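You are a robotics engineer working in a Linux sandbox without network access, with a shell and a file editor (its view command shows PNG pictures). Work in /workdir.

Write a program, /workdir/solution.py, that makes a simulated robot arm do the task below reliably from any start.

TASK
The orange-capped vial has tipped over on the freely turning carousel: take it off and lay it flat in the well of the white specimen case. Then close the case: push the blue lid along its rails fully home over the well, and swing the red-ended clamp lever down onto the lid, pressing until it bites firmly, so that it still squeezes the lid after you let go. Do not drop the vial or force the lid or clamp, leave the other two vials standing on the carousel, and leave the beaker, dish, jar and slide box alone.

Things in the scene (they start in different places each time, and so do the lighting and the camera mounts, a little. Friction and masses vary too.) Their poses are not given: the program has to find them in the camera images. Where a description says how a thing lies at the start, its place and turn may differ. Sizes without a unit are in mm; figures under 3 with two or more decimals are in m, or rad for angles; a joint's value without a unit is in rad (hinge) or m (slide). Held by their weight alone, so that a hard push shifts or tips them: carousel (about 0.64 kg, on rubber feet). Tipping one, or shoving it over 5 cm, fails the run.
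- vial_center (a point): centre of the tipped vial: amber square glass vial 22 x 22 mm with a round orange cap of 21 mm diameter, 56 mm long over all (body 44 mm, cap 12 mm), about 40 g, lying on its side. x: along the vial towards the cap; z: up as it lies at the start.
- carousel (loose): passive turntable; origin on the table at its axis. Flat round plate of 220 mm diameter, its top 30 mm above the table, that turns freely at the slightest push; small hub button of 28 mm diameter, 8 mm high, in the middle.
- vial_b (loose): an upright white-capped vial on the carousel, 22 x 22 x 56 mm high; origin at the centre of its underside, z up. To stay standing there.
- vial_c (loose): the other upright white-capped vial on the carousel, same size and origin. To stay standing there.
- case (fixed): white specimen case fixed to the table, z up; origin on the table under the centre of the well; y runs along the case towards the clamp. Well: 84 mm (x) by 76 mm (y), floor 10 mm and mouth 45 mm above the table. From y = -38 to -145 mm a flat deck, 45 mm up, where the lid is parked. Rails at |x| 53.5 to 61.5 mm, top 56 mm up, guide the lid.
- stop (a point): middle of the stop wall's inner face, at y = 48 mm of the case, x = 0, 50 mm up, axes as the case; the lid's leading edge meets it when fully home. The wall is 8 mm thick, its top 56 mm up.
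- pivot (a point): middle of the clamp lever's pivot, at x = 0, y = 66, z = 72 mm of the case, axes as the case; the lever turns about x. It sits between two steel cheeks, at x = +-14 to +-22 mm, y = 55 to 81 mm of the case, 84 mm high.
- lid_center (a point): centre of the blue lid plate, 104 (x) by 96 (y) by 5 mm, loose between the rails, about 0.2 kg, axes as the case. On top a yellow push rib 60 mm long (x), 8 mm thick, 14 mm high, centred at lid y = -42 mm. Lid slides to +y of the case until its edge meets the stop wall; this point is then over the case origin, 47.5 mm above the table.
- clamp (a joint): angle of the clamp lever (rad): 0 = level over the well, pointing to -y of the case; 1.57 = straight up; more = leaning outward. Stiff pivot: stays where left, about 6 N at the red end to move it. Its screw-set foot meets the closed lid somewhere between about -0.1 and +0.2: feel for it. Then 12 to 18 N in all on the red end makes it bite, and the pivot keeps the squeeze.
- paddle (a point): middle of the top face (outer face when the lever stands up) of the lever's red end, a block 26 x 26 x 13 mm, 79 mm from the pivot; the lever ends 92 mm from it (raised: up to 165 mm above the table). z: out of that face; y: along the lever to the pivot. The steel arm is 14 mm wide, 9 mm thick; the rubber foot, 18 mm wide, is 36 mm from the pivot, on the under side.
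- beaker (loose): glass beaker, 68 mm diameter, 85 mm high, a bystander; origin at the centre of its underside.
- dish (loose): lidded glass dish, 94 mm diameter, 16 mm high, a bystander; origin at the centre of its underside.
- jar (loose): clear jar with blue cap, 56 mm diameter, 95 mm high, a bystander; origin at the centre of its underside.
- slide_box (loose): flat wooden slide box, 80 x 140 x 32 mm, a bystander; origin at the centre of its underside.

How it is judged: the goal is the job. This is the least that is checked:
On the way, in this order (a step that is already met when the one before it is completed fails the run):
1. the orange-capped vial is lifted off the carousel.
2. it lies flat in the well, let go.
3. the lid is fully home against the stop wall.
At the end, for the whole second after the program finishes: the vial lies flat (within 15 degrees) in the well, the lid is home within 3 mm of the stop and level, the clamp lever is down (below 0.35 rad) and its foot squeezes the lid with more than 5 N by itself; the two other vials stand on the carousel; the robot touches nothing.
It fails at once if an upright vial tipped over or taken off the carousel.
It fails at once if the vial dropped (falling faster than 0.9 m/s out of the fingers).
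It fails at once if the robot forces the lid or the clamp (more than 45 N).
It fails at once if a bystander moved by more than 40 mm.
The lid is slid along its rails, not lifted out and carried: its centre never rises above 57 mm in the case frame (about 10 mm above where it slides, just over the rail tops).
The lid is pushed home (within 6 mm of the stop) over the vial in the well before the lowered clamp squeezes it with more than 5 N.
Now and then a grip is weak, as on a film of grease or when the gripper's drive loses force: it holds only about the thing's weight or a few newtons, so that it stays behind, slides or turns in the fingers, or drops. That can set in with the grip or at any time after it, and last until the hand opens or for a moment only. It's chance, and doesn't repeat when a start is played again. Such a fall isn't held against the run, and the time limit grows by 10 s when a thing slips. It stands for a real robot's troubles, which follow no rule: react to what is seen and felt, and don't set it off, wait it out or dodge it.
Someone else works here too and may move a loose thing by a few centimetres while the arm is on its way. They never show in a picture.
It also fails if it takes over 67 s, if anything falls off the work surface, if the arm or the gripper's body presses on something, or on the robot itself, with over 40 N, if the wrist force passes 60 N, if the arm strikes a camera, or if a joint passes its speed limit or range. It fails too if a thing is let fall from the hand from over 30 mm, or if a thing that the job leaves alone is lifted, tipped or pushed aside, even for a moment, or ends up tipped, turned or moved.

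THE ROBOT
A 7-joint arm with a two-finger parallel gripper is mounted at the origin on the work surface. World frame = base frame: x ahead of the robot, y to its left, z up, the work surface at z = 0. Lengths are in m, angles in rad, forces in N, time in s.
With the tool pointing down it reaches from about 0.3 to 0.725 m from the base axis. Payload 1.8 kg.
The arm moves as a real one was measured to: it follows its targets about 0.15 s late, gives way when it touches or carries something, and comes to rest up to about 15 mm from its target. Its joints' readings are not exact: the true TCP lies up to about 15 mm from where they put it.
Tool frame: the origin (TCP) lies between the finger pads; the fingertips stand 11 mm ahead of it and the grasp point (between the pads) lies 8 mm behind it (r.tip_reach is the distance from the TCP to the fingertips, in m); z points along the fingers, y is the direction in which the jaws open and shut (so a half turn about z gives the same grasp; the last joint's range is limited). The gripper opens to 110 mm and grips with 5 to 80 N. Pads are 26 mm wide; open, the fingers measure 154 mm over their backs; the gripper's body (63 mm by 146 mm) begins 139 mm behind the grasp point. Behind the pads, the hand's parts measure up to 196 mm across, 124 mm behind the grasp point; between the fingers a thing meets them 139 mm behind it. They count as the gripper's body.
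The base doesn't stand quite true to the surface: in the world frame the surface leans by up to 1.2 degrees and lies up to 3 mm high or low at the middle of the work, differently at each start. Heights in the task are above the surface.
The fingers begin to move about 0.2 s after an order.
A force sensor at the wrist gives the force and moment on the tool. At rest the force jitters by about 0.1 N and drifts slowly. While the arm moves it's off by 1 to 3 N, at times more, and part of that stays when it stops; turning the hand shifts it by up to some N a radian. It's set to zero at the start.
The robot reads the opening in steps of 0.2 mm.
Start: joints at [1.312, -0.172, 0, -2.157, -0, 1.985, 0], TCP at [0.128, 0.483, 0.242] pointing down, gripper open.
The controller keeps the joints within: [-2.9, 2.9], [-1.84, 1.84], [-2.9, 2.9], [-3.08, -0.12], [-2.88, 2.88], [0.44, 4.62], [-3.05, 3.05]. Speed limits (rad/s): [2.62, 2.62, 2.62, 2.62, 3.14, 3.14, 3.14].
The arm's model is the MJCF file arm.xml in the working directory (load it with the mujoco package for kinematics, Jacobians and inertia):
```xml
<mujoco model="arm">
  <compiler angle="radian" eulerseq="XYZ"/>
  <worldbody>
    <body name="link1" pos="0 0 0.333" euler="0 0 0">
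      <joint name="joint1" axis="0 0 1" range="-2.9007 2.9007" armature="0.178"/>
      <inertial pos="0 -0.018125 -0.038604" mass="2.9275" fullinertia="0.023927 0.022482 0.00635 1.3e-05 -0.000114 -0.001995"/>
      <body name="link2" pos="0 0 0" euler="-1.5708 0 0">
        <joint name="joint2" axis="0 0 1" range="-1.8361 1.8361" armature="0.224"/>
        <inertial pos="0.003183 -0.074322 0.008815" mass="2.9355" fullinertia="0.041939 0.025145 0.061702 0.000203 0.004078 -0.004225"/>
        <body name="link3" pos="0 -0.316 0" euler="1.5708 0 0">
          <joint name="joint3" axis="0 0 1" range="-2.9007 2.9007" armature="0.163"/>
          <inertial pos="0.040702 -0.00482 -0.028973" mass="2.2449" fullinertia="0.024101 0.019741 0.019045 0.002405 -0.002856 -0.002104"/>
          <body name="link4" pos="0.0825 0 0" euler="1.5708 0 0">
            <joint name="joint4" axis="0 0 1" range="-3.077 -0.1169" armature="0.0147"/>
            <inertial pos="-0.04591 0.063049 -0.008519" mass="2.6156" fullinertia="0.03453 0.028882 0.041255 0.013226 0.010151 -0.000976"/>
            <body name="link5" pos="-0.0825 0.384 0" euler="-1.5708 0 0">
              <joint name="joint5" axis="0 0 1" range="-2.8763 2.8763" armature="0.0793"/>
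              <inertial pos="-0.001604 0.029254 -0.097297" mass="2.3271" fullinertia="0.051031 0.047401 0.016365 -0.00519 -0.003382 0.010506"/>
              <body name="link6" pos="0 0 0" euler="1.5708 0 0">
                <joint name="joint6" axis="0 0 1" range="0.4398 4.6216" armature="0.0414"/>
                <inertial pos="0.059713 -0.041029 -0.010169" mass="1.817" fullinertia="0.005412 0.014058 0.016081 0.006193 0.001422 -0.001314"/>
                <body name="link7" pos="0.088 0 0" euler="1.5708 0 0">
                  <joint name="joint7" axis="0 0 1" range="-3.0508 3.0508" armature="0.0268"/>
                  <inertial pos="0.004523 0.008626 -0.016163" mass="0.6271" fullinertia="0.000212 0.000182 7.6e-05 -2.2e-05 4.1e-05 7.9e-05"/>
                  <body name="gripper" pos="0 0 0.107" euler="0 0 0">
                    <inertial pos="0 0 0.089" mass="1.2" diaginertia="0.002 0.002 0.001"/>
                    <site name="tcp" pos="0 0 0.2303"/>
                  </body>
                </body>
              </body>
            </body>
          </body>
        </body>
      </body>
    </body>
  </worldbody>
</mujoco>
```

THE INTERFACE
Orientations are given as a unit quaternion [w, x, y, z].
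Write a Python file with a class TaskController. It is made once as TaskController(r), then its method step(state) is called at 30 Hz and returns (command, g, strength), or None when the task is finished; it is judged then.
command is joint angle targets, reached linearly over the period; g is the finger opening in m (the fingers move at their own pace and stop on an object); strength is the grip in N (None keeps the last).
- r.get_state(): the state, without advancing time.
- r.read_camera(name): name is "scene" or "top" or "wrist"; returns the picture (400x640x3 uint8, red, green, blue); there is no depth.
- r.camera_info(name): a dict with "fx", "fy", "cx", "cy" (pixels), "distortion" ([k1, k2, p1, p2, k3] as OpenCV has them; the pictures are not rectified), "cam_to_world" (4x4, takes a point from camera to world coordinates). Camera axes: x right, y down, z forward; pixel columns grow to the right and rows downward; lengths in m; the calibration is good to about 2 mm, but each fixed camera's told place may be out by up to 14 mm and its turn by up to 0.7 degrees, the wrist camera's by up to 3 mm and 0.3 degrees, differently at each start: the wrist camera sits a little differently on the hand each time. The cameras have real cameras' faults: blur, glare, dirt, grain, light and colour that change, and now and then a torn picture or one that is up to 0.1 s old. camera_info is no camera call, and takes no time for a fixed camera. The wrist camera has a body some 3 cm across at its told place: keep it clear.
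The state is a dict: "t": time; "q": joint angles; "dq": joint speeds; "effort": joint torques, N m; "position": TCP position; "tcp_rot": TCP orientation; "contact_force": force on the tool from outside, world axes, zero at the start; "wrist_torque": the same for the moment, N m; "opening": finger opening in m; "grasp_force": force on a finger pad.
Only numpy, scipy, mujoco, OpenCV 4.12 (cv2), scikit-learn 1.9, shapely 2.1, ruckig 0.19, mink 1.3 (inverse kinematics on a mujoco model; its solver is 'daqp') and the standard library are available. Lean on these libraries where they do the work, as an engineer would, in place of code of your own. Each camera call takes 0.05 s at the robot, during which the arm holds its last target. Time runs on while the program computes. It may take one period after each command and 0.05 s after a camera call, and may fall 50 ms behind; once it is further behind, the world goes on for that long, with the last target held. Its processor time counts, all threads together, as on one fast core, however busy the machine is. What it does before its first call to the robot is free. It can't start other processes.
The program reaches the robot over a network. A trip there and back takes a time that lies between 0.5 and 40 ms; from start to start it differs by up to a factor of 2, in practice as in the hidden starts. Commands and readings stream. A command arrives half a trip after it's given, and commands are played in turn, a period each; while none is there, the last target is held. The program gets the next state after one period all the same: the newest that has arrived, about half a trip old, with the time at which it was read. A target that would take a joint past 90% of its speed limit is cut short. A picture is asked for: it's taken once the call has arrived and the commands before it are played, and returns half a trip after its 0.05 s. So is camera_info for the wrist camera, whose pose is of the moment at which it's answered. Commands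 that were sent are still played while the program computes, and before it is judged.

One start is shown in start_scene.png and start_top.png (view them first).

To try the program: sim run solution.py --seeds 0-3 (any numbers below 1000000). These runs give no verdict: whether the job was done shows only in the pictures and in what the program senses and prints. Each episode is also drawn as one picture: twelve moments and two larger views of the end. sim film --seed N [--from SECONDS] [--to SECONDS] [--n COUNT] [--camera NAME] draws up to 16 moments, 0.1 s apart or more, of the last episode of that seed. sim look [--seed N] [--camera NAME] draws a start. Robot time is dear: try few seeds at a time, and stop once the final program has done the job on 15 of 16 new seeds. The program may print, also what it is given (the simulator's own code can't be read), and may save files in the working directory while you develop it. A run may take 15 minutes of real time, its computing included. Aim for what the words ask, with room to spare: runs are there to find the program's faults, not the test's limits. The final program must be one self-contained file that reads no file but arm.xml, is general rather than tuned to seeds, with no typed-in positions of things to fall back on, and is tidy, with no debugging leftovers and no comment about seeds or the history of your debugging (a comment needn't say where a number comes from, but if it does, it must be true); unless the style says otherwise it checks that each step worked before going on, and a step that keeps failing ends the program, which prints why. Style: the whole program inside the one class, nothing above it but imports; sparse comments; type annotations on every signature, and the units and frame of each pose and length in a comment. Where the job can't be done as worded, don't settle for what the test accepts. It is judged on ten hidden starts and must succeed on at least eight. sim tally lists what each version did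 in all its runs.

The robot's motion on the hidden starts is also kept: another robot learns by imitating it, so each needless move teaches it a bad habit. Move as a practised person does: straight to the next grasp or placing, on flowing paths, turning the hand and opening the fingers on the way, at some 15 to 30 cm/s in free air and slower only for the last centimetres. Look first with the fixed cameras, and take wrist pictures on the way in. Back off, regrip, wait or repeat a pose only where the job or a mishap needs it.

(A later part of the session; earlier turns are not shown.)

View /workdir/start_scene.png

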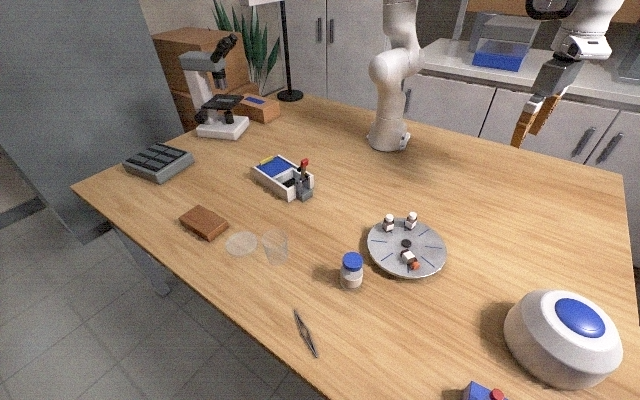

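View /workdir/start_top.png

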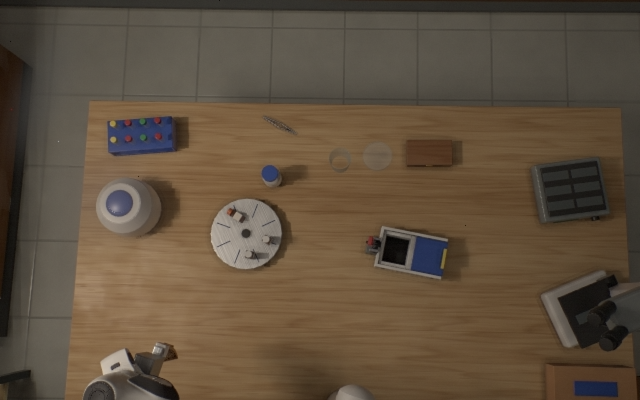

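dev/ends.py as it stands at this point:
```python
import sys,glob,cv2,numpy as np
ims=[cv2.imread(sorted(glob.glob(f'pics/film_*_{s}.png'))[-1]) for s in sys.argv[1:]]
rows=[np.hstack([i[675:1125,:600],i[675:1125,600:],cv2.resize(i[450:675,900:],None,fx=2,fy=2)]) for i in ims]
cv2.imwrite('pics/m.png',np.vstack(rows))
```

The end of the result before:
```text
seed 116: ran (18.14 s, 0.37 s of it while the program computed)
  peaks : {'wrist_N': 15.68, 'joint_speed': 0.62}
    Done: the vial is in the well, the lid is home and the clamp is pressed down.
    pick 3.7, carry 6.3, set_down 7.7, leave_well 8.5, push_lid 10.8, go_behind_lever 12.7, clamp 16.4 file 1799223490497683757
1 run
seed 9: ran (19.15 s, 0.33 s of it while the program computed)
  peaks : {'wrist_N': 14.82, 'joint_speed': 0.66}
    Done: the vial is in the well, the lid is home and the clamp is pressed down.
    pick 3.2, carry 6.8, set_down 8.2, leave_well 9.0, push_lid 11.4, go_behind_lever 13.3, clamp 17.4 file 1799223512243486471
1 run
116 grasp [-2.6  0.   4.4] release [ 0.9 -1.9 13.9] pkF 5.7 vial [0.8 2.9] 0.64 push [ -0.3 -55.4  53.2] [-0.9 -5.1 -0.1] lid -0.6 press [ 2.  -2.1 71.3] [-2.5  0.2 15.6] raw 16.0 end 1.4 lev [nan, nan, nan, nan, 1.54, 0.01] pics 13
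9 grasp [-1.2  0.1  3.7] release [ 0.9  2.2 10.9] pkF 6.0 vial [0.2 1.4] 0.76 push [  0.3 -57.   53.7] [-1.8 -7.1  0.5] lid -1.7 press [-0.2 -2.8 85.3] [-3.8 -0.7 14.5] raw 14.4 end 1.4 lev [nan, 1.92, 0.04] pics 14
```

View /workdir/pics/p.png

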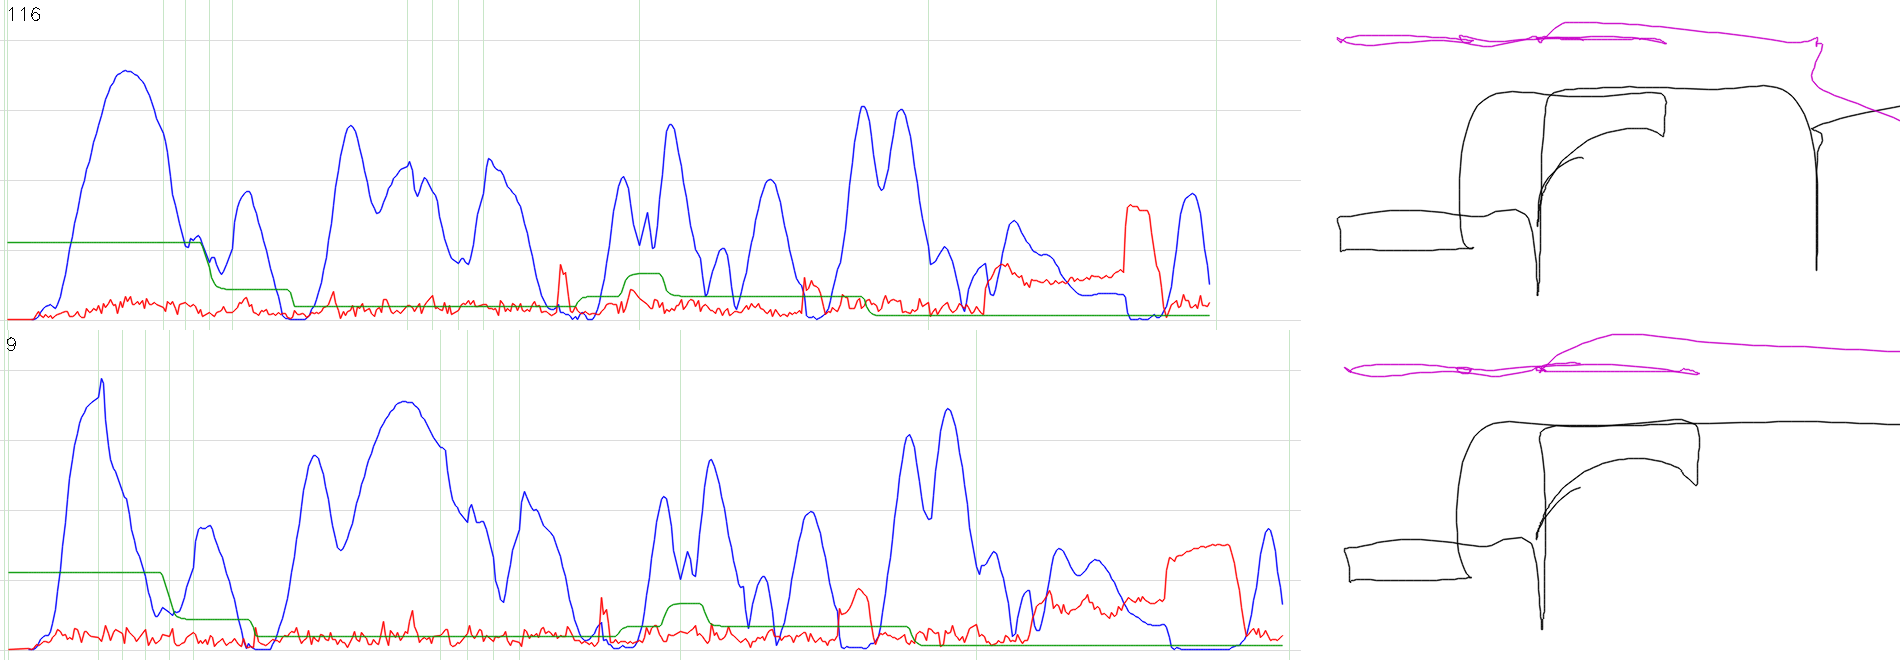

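```bash
cd /workdir && python - <<'E'
import pickle,numpy as np
np.set_printoptions(precision=1,suppress=True)
d=pickle.load(open('data/s9.pk','rb')); I=np.linalg.inv(d['case'])
L=[l for l in d['log'] if l[2]=='_carry']; k=int(np.argmax([np.linalg.norm(l[3]) for l in L]))
for l in L[k-2:k+3]: print(round(l[0]['t'],2),(I[:3,:3]@l[0]['position']+I[:3,3])*1e3,l[0]['contact_force'])
E
awk 'length>120{print FILENAME": "FNR": "length}' solution.py; python -m pyflakes solution.py 2>&1 | head; grep -n "Optional\|None" solution.py | grep -v "> None\|\[None" | head -20; sed -n 128,142p solution.py
```

```text
5.64 [ 15.5 289.5 192.5] [-1.3 -1.7 -1. ]
5.67 [ 16.  277.7 192.8] [-2.1 -3.4 -0.4]
5.71 [ 16.7 266.  193.3] [-0.1 -5.6 -0.5]
5.74 [ 17.4 254.3 193.7] [ 0.8 -3.2  0.5]
5.78 [ 18.1 242.8 194. ] [ 0.5 -2.2 -0.8]
4:from typing import Any, Callable, Generator, Iterator, Optional, Sequence
82:    def step(self, state: dict) -> Optional[tuple[np.ndarray, float, float]]:
88:            return None
91:            return None
239:        for shift in (0.009, -0.009, None):  # m, case frame y: tried if the vial has shifted and meets the rim
246:            if shift is None:
596:        return (cv2.remap(shot["image"], pixels, None, cv2.INTER_LINEAR, borderMode=cv2.BORDER_REPLICATE),
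597:                cv2.remap(shot["free"], pixels, None, cv2.INTER_NEAREST) > 0)
610:        return (view - np.median(view[free], 0)) * free[..., None] if free.any() else view * 0
625:            paint += share[..., None] * (value - paint)
629:        paint -= (paint * inside[..., None]).sum((0, 1))
630:        kernel = paint * inside[..., None]
687:            colours, free = self._sample(shot, at[:, None] + steps[:, None] * across[:, None])
696:            edge = (at + steps[4:-4][peak, None] * across)[good]
848:        patches = np.c_[spots, np.zeros(6)][:, None] + np.linspace(-0.003, 0.003, 5)[:, None] * [0, 1, 0]
872:        angles = np.arange(lowest, 2.4, 0.02)[:, None]
        self.cameras = {name: self.r.camera_info(name) for name in ("wrist", "top", "scene")}
        self.mount = np.linalg.inv(self._forward(state["q"])) @ self.cameras["wrist"]["cam_to_world"]

    def _survey(self) -> None:
        middle, reach = np.array([0.5, 0.0]), (0.25, 0.48)  # m, world xy: the area within the arm's reach
        for name in ("top", "scene") * 3:  # the scene camera stands in when glare blinds the top one
            shot = self._shoot(name)
            score, self.plate = self._match_plate(shot, middle, reach, self.PLATE_TOP)
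            if score > 0.6 and self._find_case(shot, middle, reach):
                if not self._find_vial(shot, self.plate[:2, 3], 0.09, tries=3):  # left to the wrist camera
                    self.vial = self.plate @ self._frame((0, 0, self.VIAL / 2), 0.0)
                return
        raise RuntimeError("neither fixed camera shows the carousel and the case")

    def _pick(self, attempt: int) -> Generator[None, None, bool]:
```

```bash
cd /workdir && md5sum solution.py; sim run solution.py --seeds 200-203 | grep -v -E "printed|drawn" | sed "s/(forces smoothed.*limit)//"; python dev/ends.py 200 201 202 203
```

View /workdir/pics/m.png

```text
d4c49623b24f9ac316a13acc38fafea2  solution.py
seed 200: ran (18.07 s, 0.24 s of it while the program computed)
  peaks : {'wrist_N': 15.04, 'joint_speed': 0.27}
    Done: the vial is in the well, the lid is home and the clamp is pressed down.
seed 201: ran (18.03 s, 0.25 s of it while the program computed)
  peaks : {'wrist_N': 15.09, 'joint_speed': 0.26}
    Done: the vial is in the well, the lid is home and the clamp is pressed down.
seed 202: ran (17.76 s, 0.23 s of it while the program computed)
  peaks : {'wrist_N': 14.8, 'joint_speed': 0.29}
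    Done: the vial is in the well, the lid is home and the clamp is pressed down.
seed 203: ran (18.65 s, 0.24 s of it while the program computed)
  peaks : {'wrist_N': 15.09, 'joint_speed': 0.48}
    Done: the vial is in the well, the lid is home and the clamp is pressed down.
4 run
```

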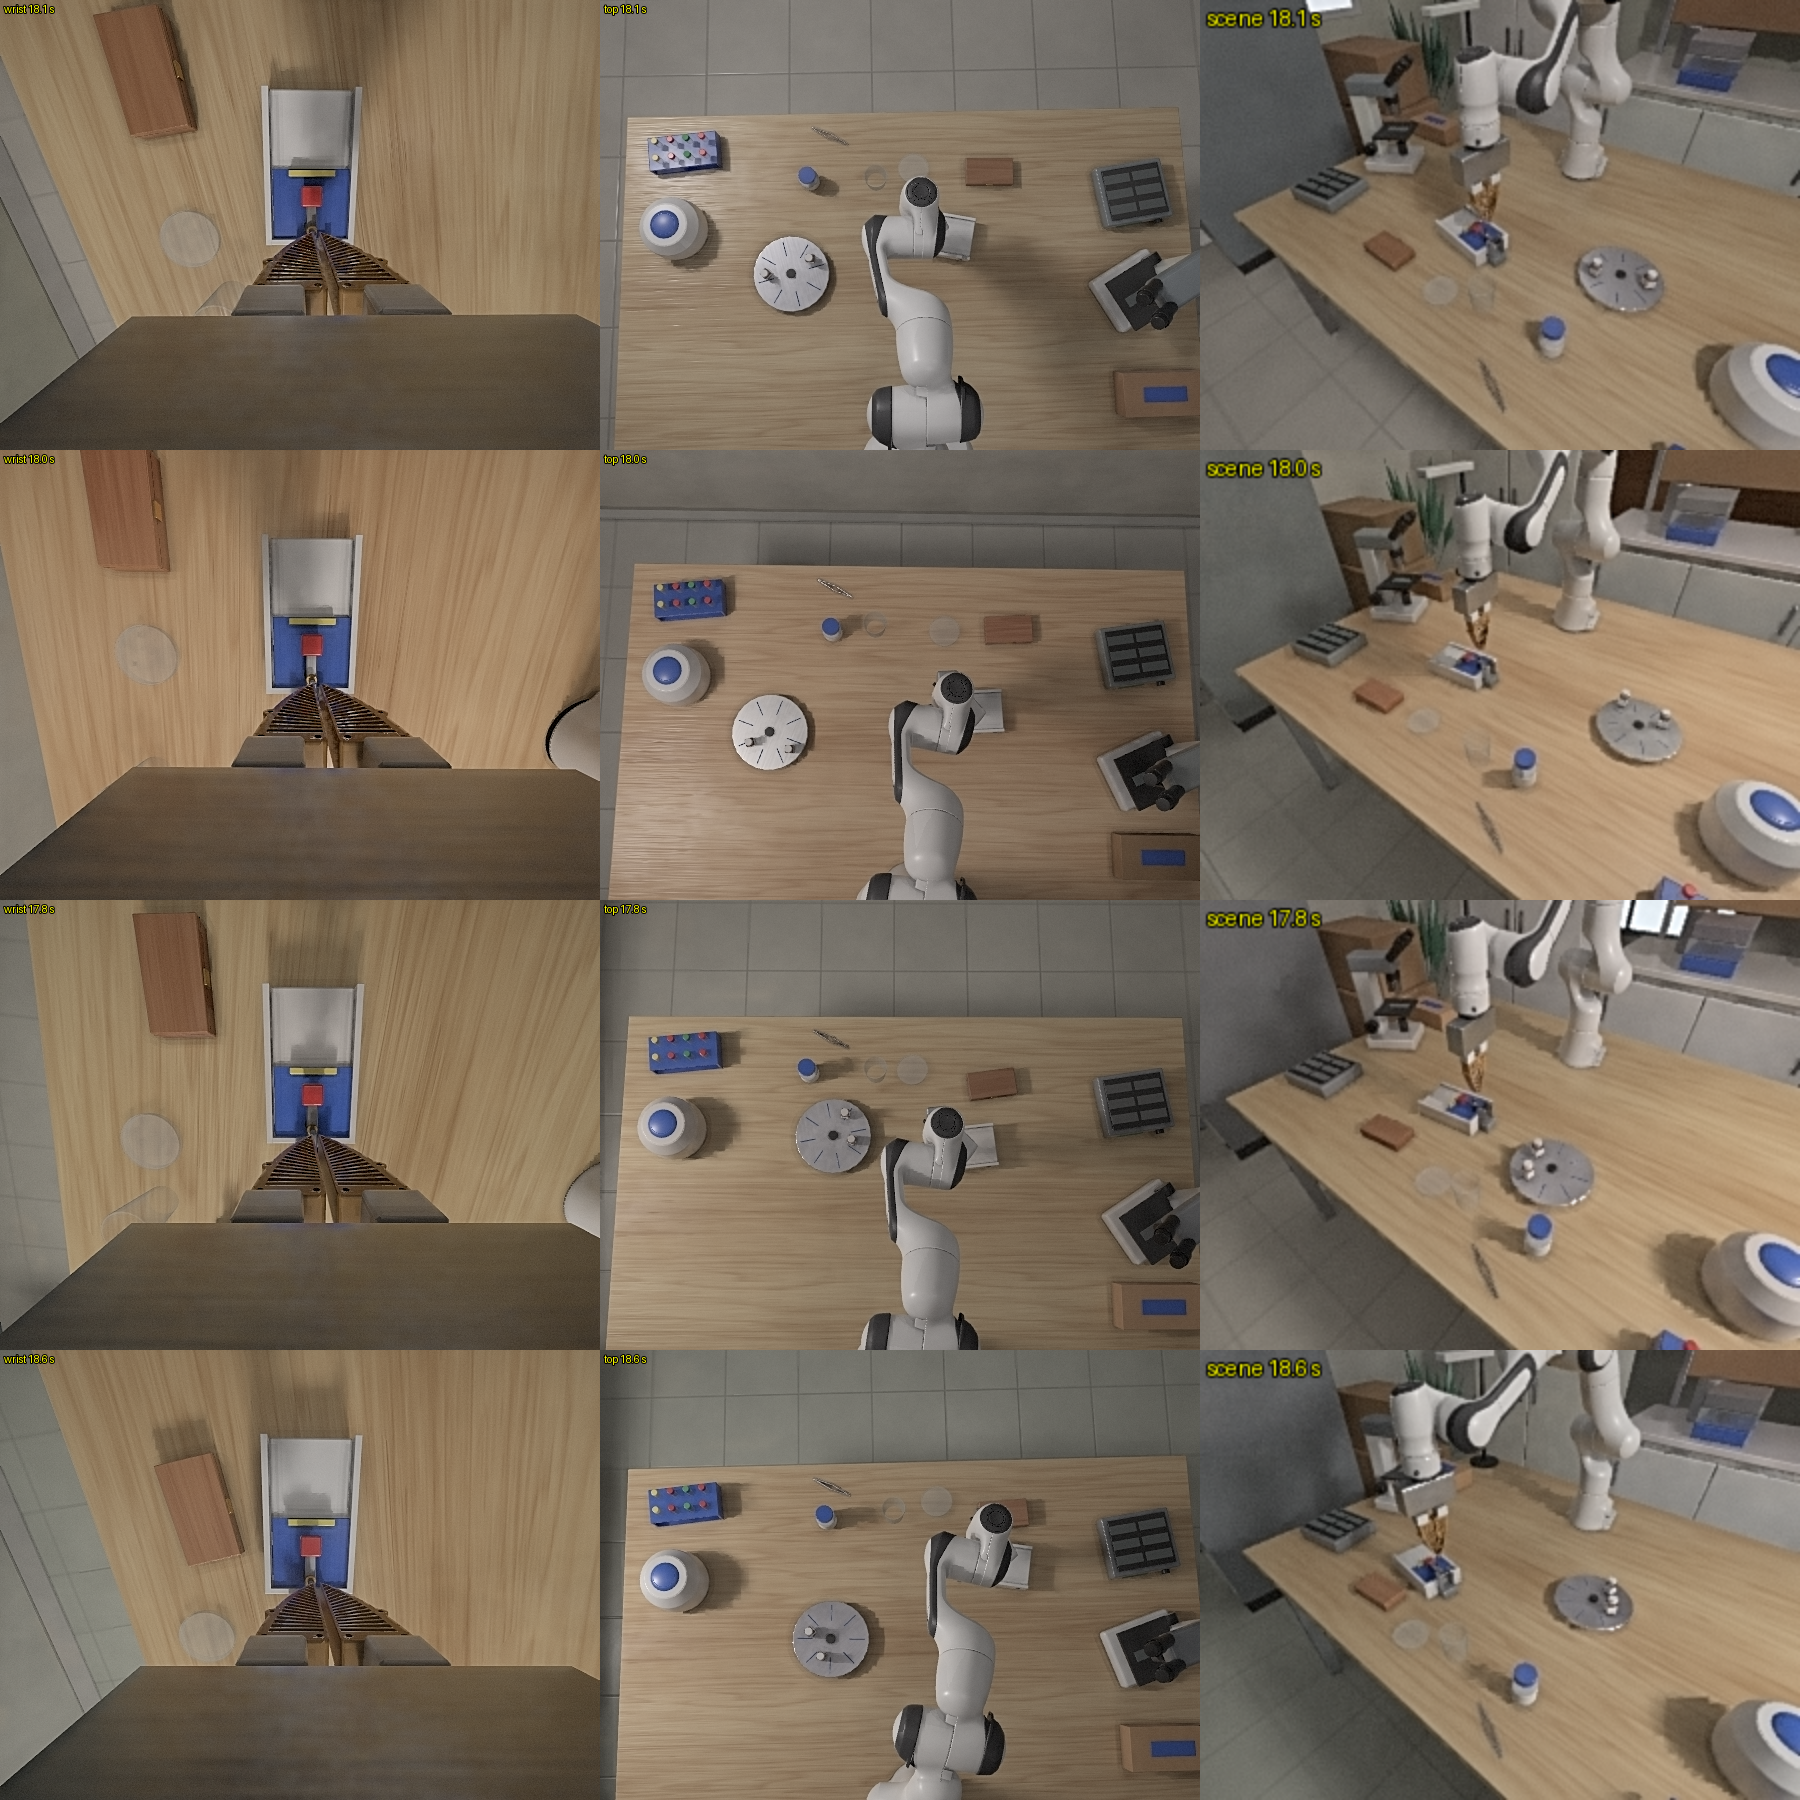

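```bash
cd /workdir && sim run solution.py --seeds 204-207 | grep -v -E "printed|drawn" | sed "s/(forces smoothed.*limit)//"; python dev/ends.py 204 205 206 207
```

View /workdir/pics/m.png

```text
seed 204: ran (18.27 s, 0.23 s of it while the program computed)
  peaks : {'wrist_N': 15.17, 'joint_speed': 0.28}
    Done: the vial is in the well, the lid is home and the clamp is pressed down.
seed 205: ran (19.33 s, 0.23 s of it while the program computed)
  peaks : {'wrist_N': 15.14, 'joint_speed': 0.54}
    Done: the vial is in the well, the lid is home and the clamp is pressed down.
seed 206: ran (18.59 s, 0.24 s of it while the program computed)
  peaks : {'wrist_N': 15.13, 'joint_speed': 0.52}
    Done: the vial is in the well, the lid is home and the clamp is pressed down.
seed 207: ran (17.72 s, 0.23 s of it while the program computed)
  peaks : {'wrist_N': 16.03, 'joint_speed': 0.42}
    Done: the vial is in the well, the lid is home and the clamp is pressed down.
4 run
```

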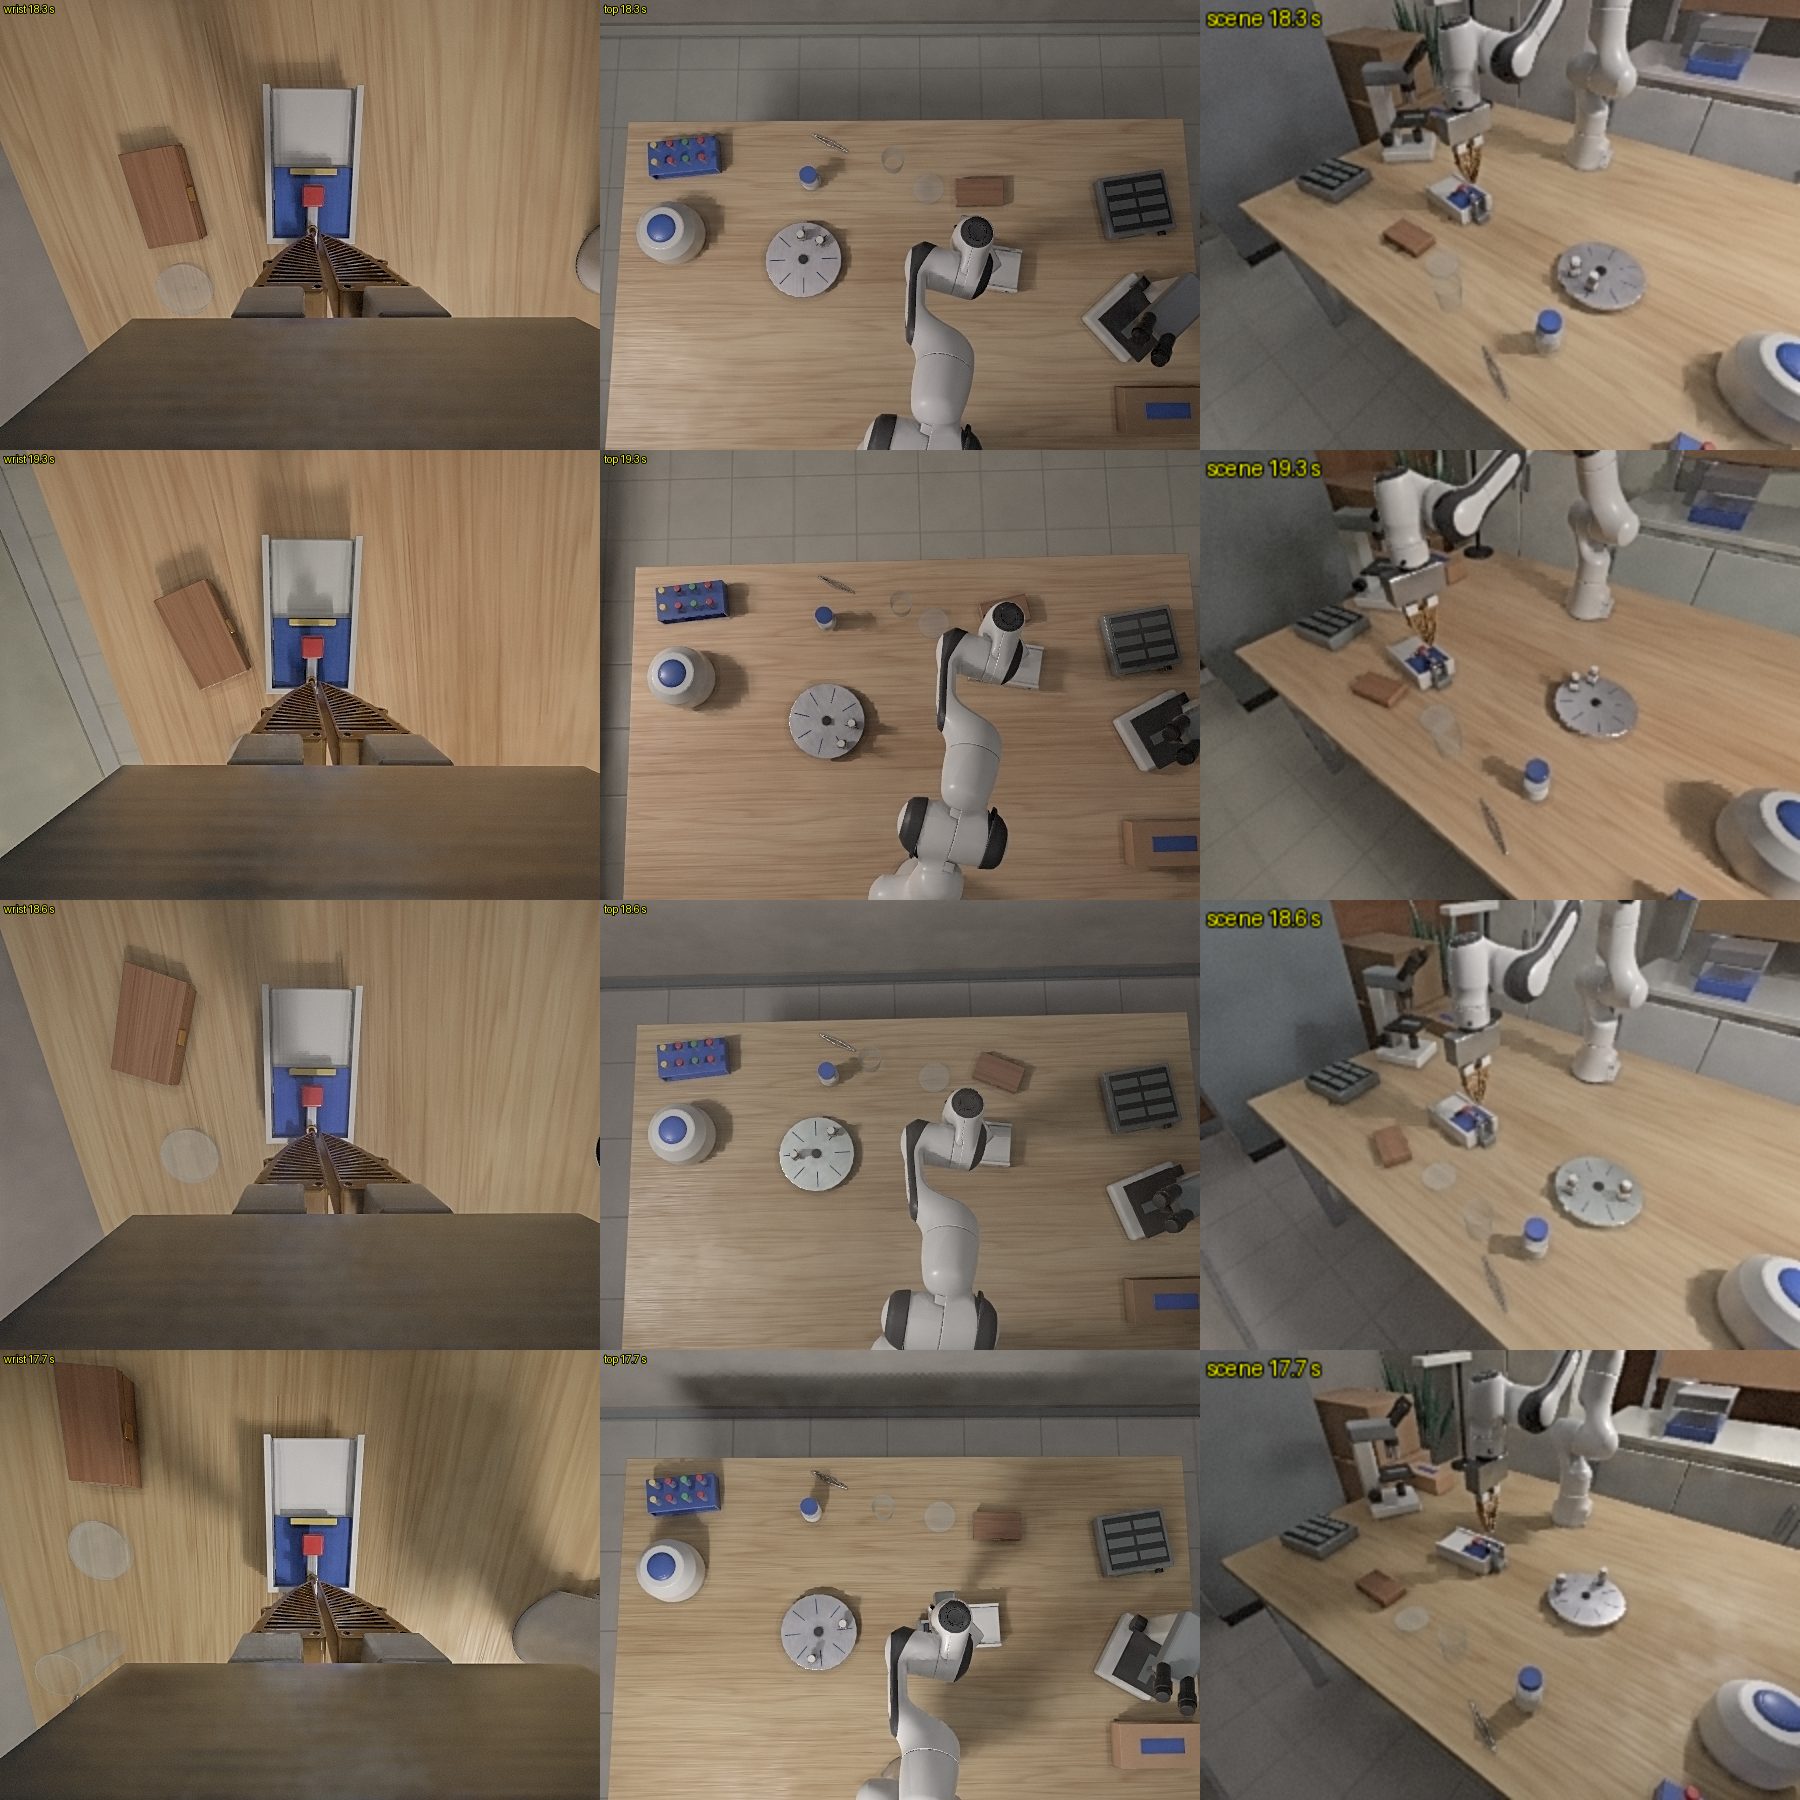

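```bash
cd /workdir && sim run solution.py --seeds 208-211 | grep -v -E "printed|drawn" | sed "s/(forces smoothed.*limit)//"; python dev/ends.py 208 209 210 211
```

View /workdir/pics/m.png

```text
seed 208: ran (18.61 s, 0.21 s of it while the program computed)
  peaks : {'wrist_N': 14.29, 'joint_speed': 0.27}
    Done: the vial is in the well, the lid is home and the clamp is pressed down.
seed 209: ran (18.32 s, 0.22 s of it while the program computed)
  peaks : {'wrist_N': 14.64, 'joint_speed': 0.43}
    Done: the vial is in the well, the lid is home and the clamp is pressed down.
seed 210: ran (18.58 s, 0.23 s of it while the program computed)
  peaks : {'wrist_N': 15.19, 'joint_speed': 0.62}
    Done: the vial is in the well, the lid is home and the clamp is pressed down.
seed 211: ran (18.47 s, 0.23 s of it while the program computed)
  peaks : {'wrist_N': 16.02, 'joint_speed': 0.3}
    Done: the vial is in the well, the lid is home and the clamp is pressed down.
4 run
```

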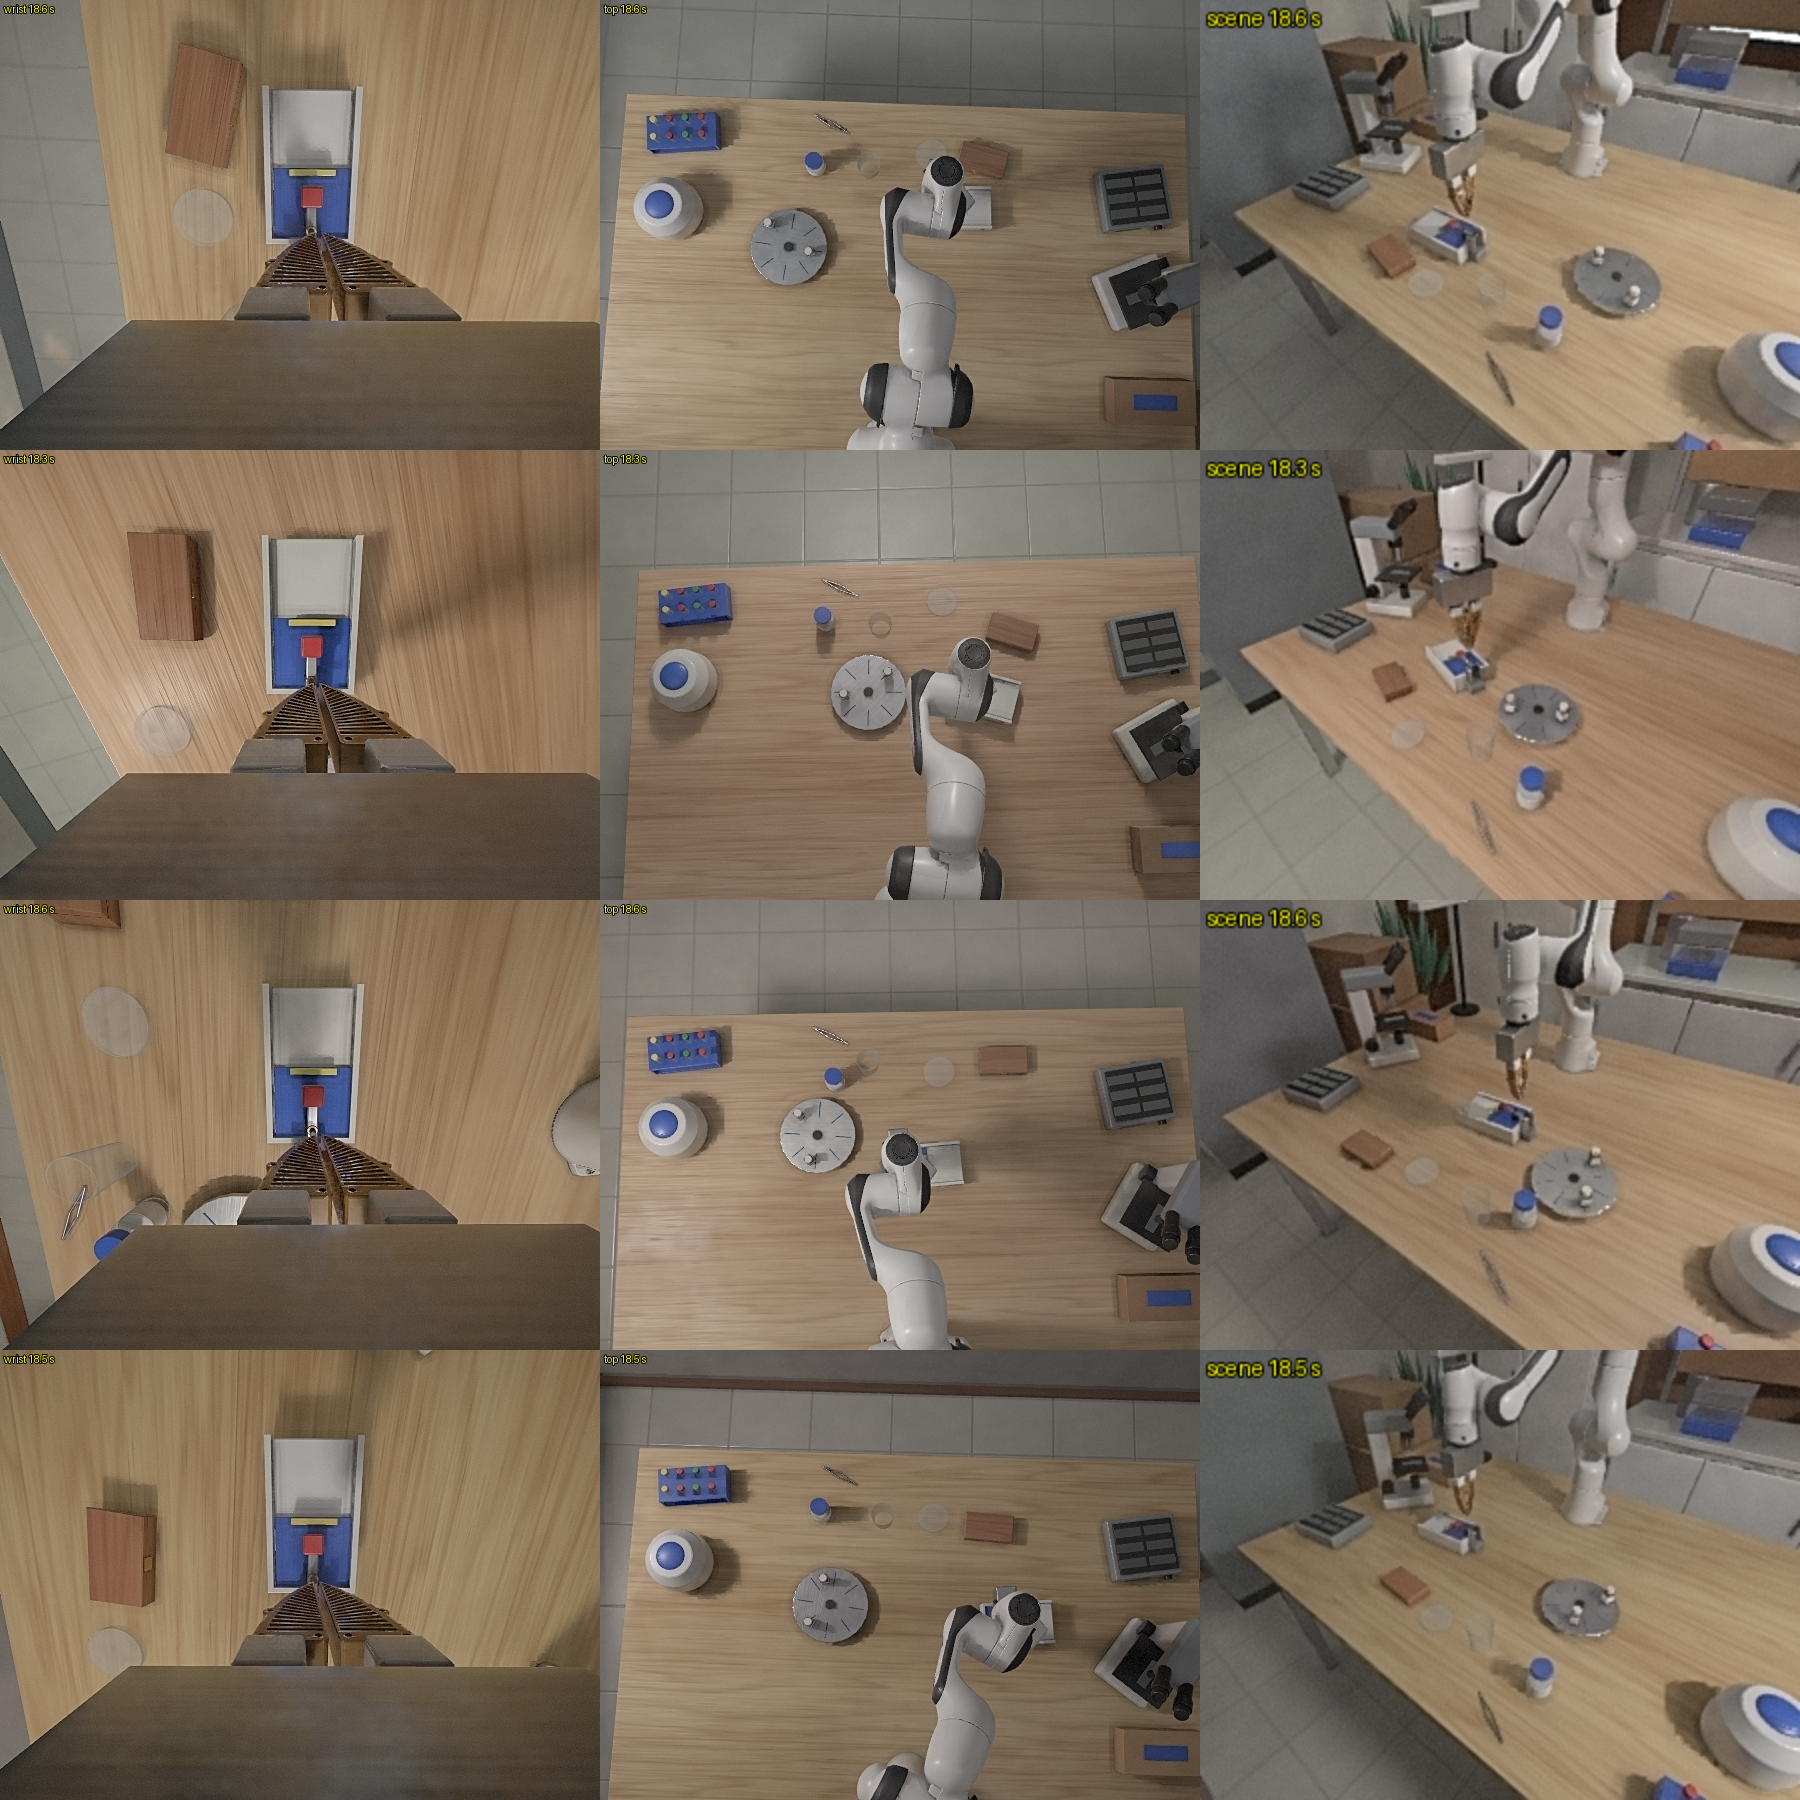

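```bash
cd /workdir && sim run solution.py --seeds 212-215 | grep -v -E "printed|drawn" | sed "s/(forces smoothed.*limit)//"; python dev/ends.py 212 213 214 215; md5sum solution.py; sim tally | tail -11
```

View /workdir/pics/m.png

```text
seed 212: ran (18.94 s, 0.25 s of it while the program computed)
  peaks : {'wrist_N': 15.51, 'joint_speed': 0.54}
    Done: the vial is in the well, the lid is home and the clamp is pressed down.
seed 213: ran (18.14 s, 0.25 s of it while the program computed)
  peaks : {'wrist_N': 15.12, 'joint_speed': 0.49}
    Done: the vial is in the well, the lid is home and the clamp is pressed down.
seed 214: ran (19.4 s, 0.23 s of it while the program computed)
  peaks : {'wrist_N': 14.91, 'joint_speed': 0.5}
    Done: the vial is in the well, the lid is home and the clamp is pressed down.
seed 215: ran (18.23 s, 0.29 s of it while the program computed)
  peaks : {'wrist_N': 15.11, 'joint_speed': 0.36}
    Done: the vial is in the well, the lid is home and the clamp is pressed down.
4 run
d4c49623b24f9ac316a13acc38fafea2  solution.py
version 7, dev/recorded.py: 4 runs, on seeds 2-5; peak wrist force 18 N, highest fall 0 mm, largest shift of a thing to be left alone 0 mm
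version 8, dev/recorded.py: 4 runs, on seeds 4,6-8; peak wrist force 18 N, highest fall 0 mm, largest shift of a thing to be left alone 0 mm
version 9, dev/recorded.py: 4 runs, on seeds 9-12; peak wrist force 46 N, highest fall 0 mm, largest shift of a thing to be left alone 0 mm
version 10, dev/recorded.py: 4 runs, on seeds 13-16; peak wrist force 16 N, highest fall 129 mm, largest shift of a thing to be left alone 0 mm
version 11, dev/recorded.py: 3 runs, on seeds 17-19; peak wrist force 23 N, highest fall 156 mm, largest shift of a thing to be left alone 0 mm
version 12, dev/recorded.py: 1 runs, on seeds 17; peak wrist force 15 N, highest fall 140 mm, largest shift of a thing to be left alone 0 mm
version 13, solution.py: 12 runs, on seeds 100-111; peak wrist force 18 N, highest fall 0 mm, largest shift of a thing to be left alone 0 mm
version 14, solution.py: 8 runs, on seeds 112-119; peak wrist force 17 N, highest fall 0 mm, largest shift of a thing to be left alone 0 mm
version 15, dev/recorded.py: 1 runs, on seeds 116; peak wrist force 16 N, highest fall 0 mm, largest shift of a thing to be left alone 0 mm
version 16, dev/recorded.py: 1 runs, on seeds 9; peak wrist force 15 N, highest fall 0 mm, largest shift of a thing to be left alone 0 mm
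version 17, solution.py as it stands: 16 runs, on seeds 200-215; peak wrist force 16 N, highest fall 0 mm, largest shift of a thing to be left alone 0 mm
```

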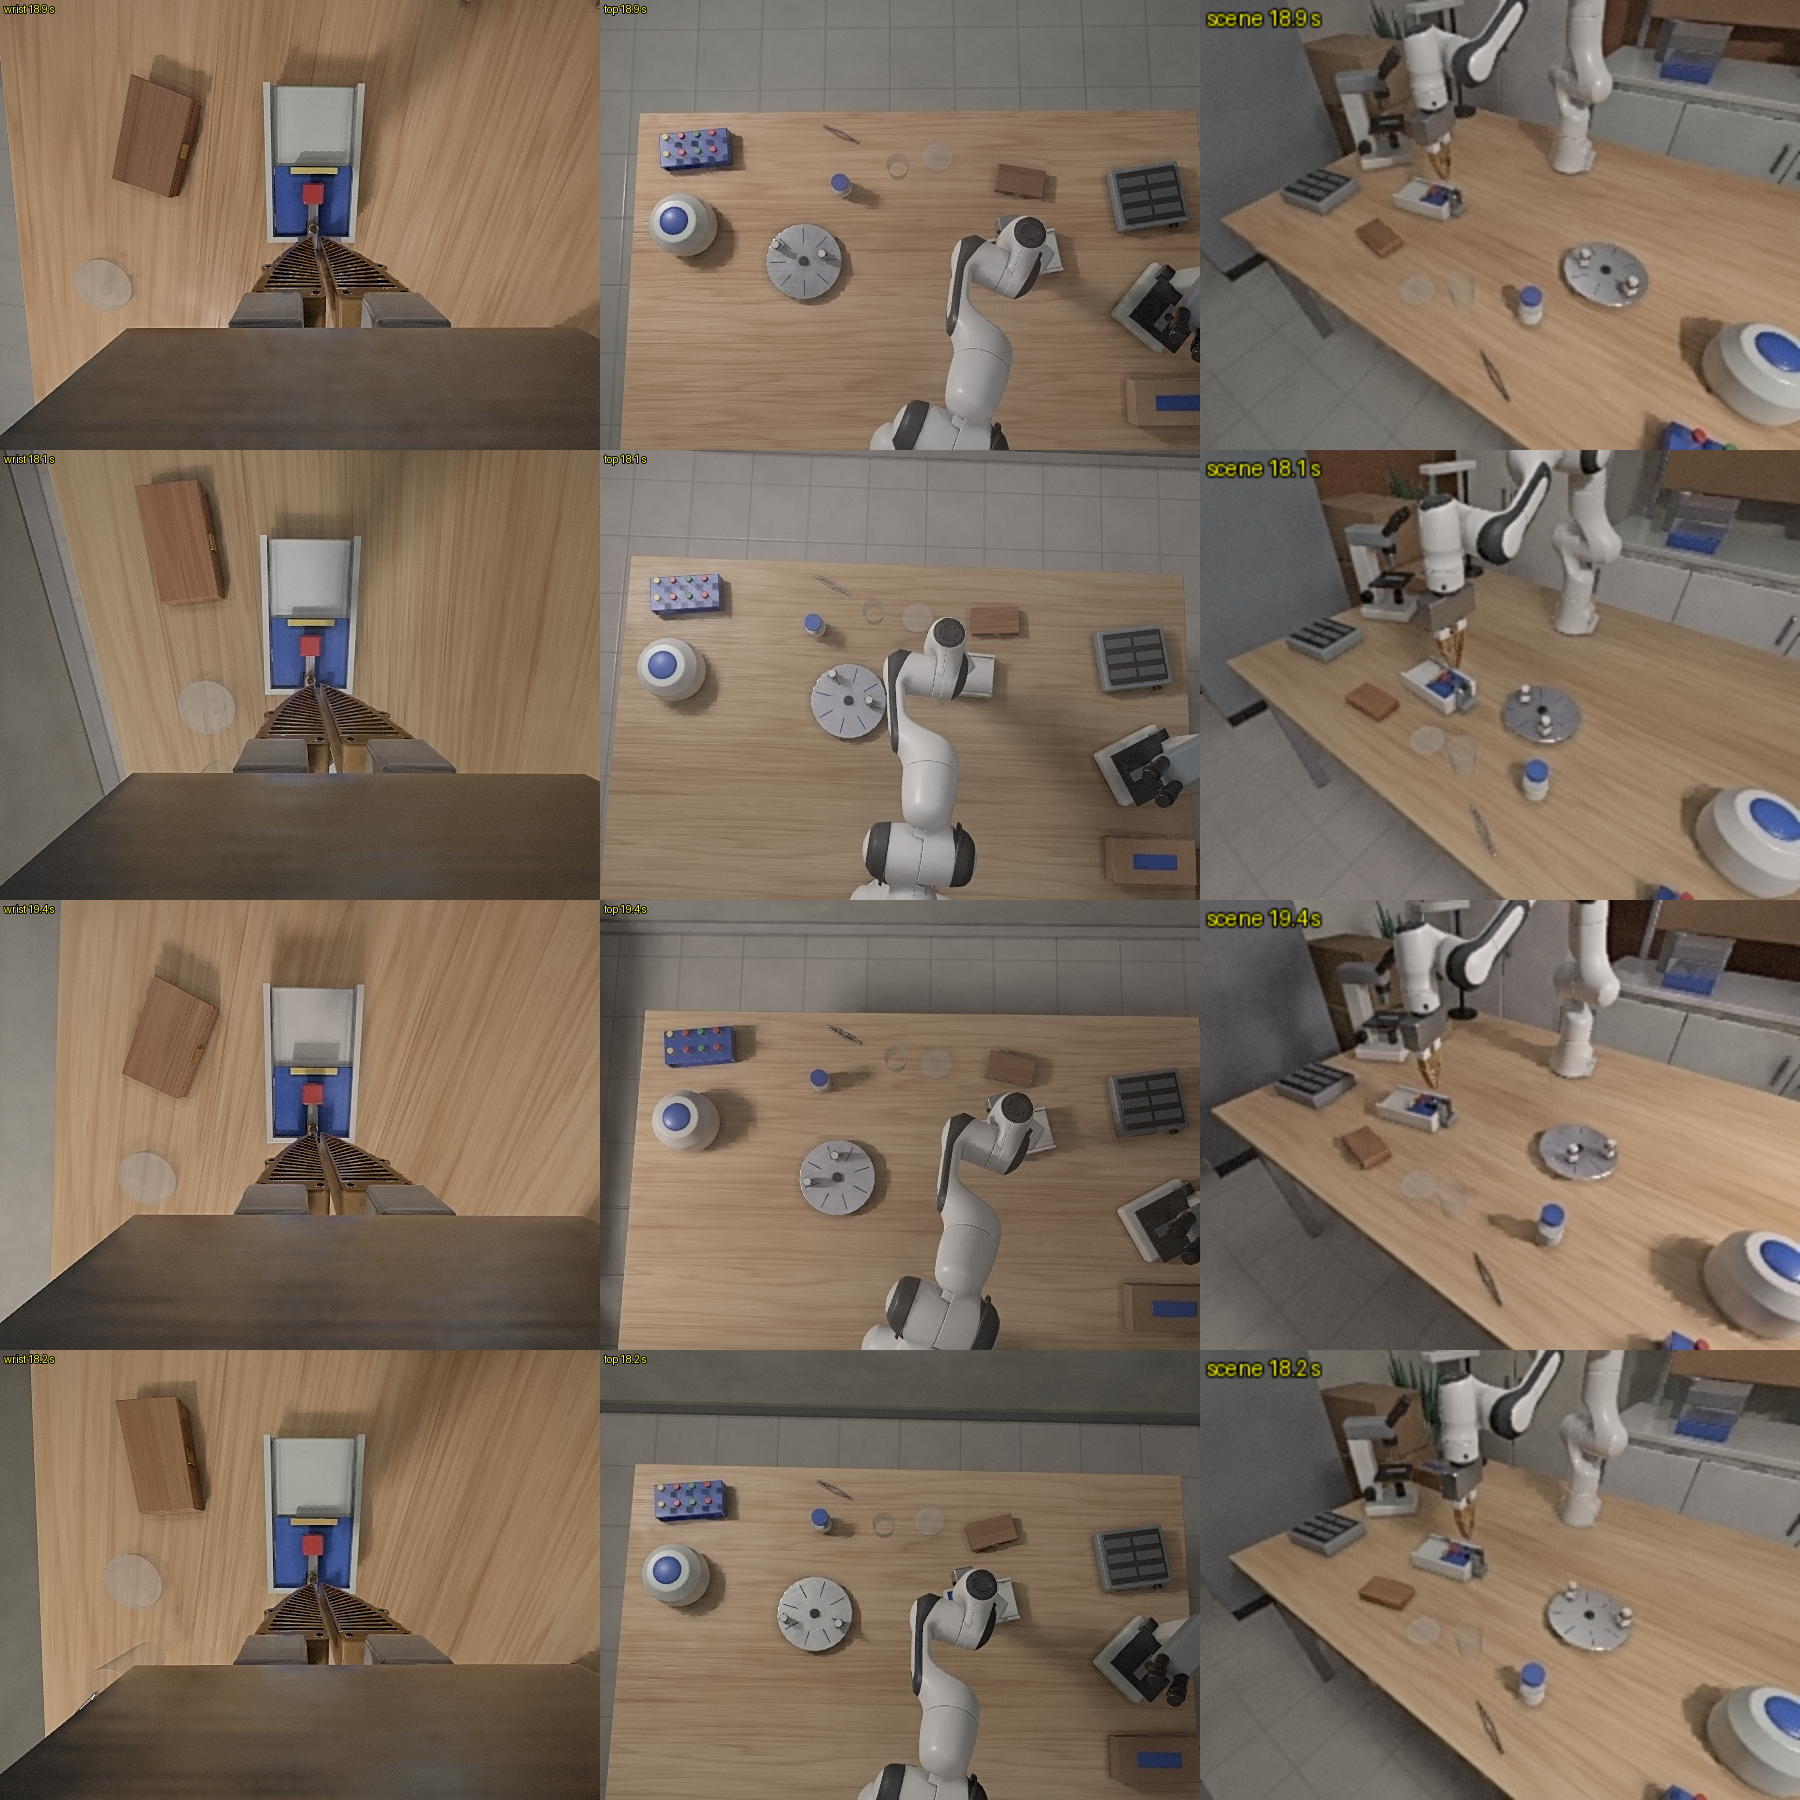

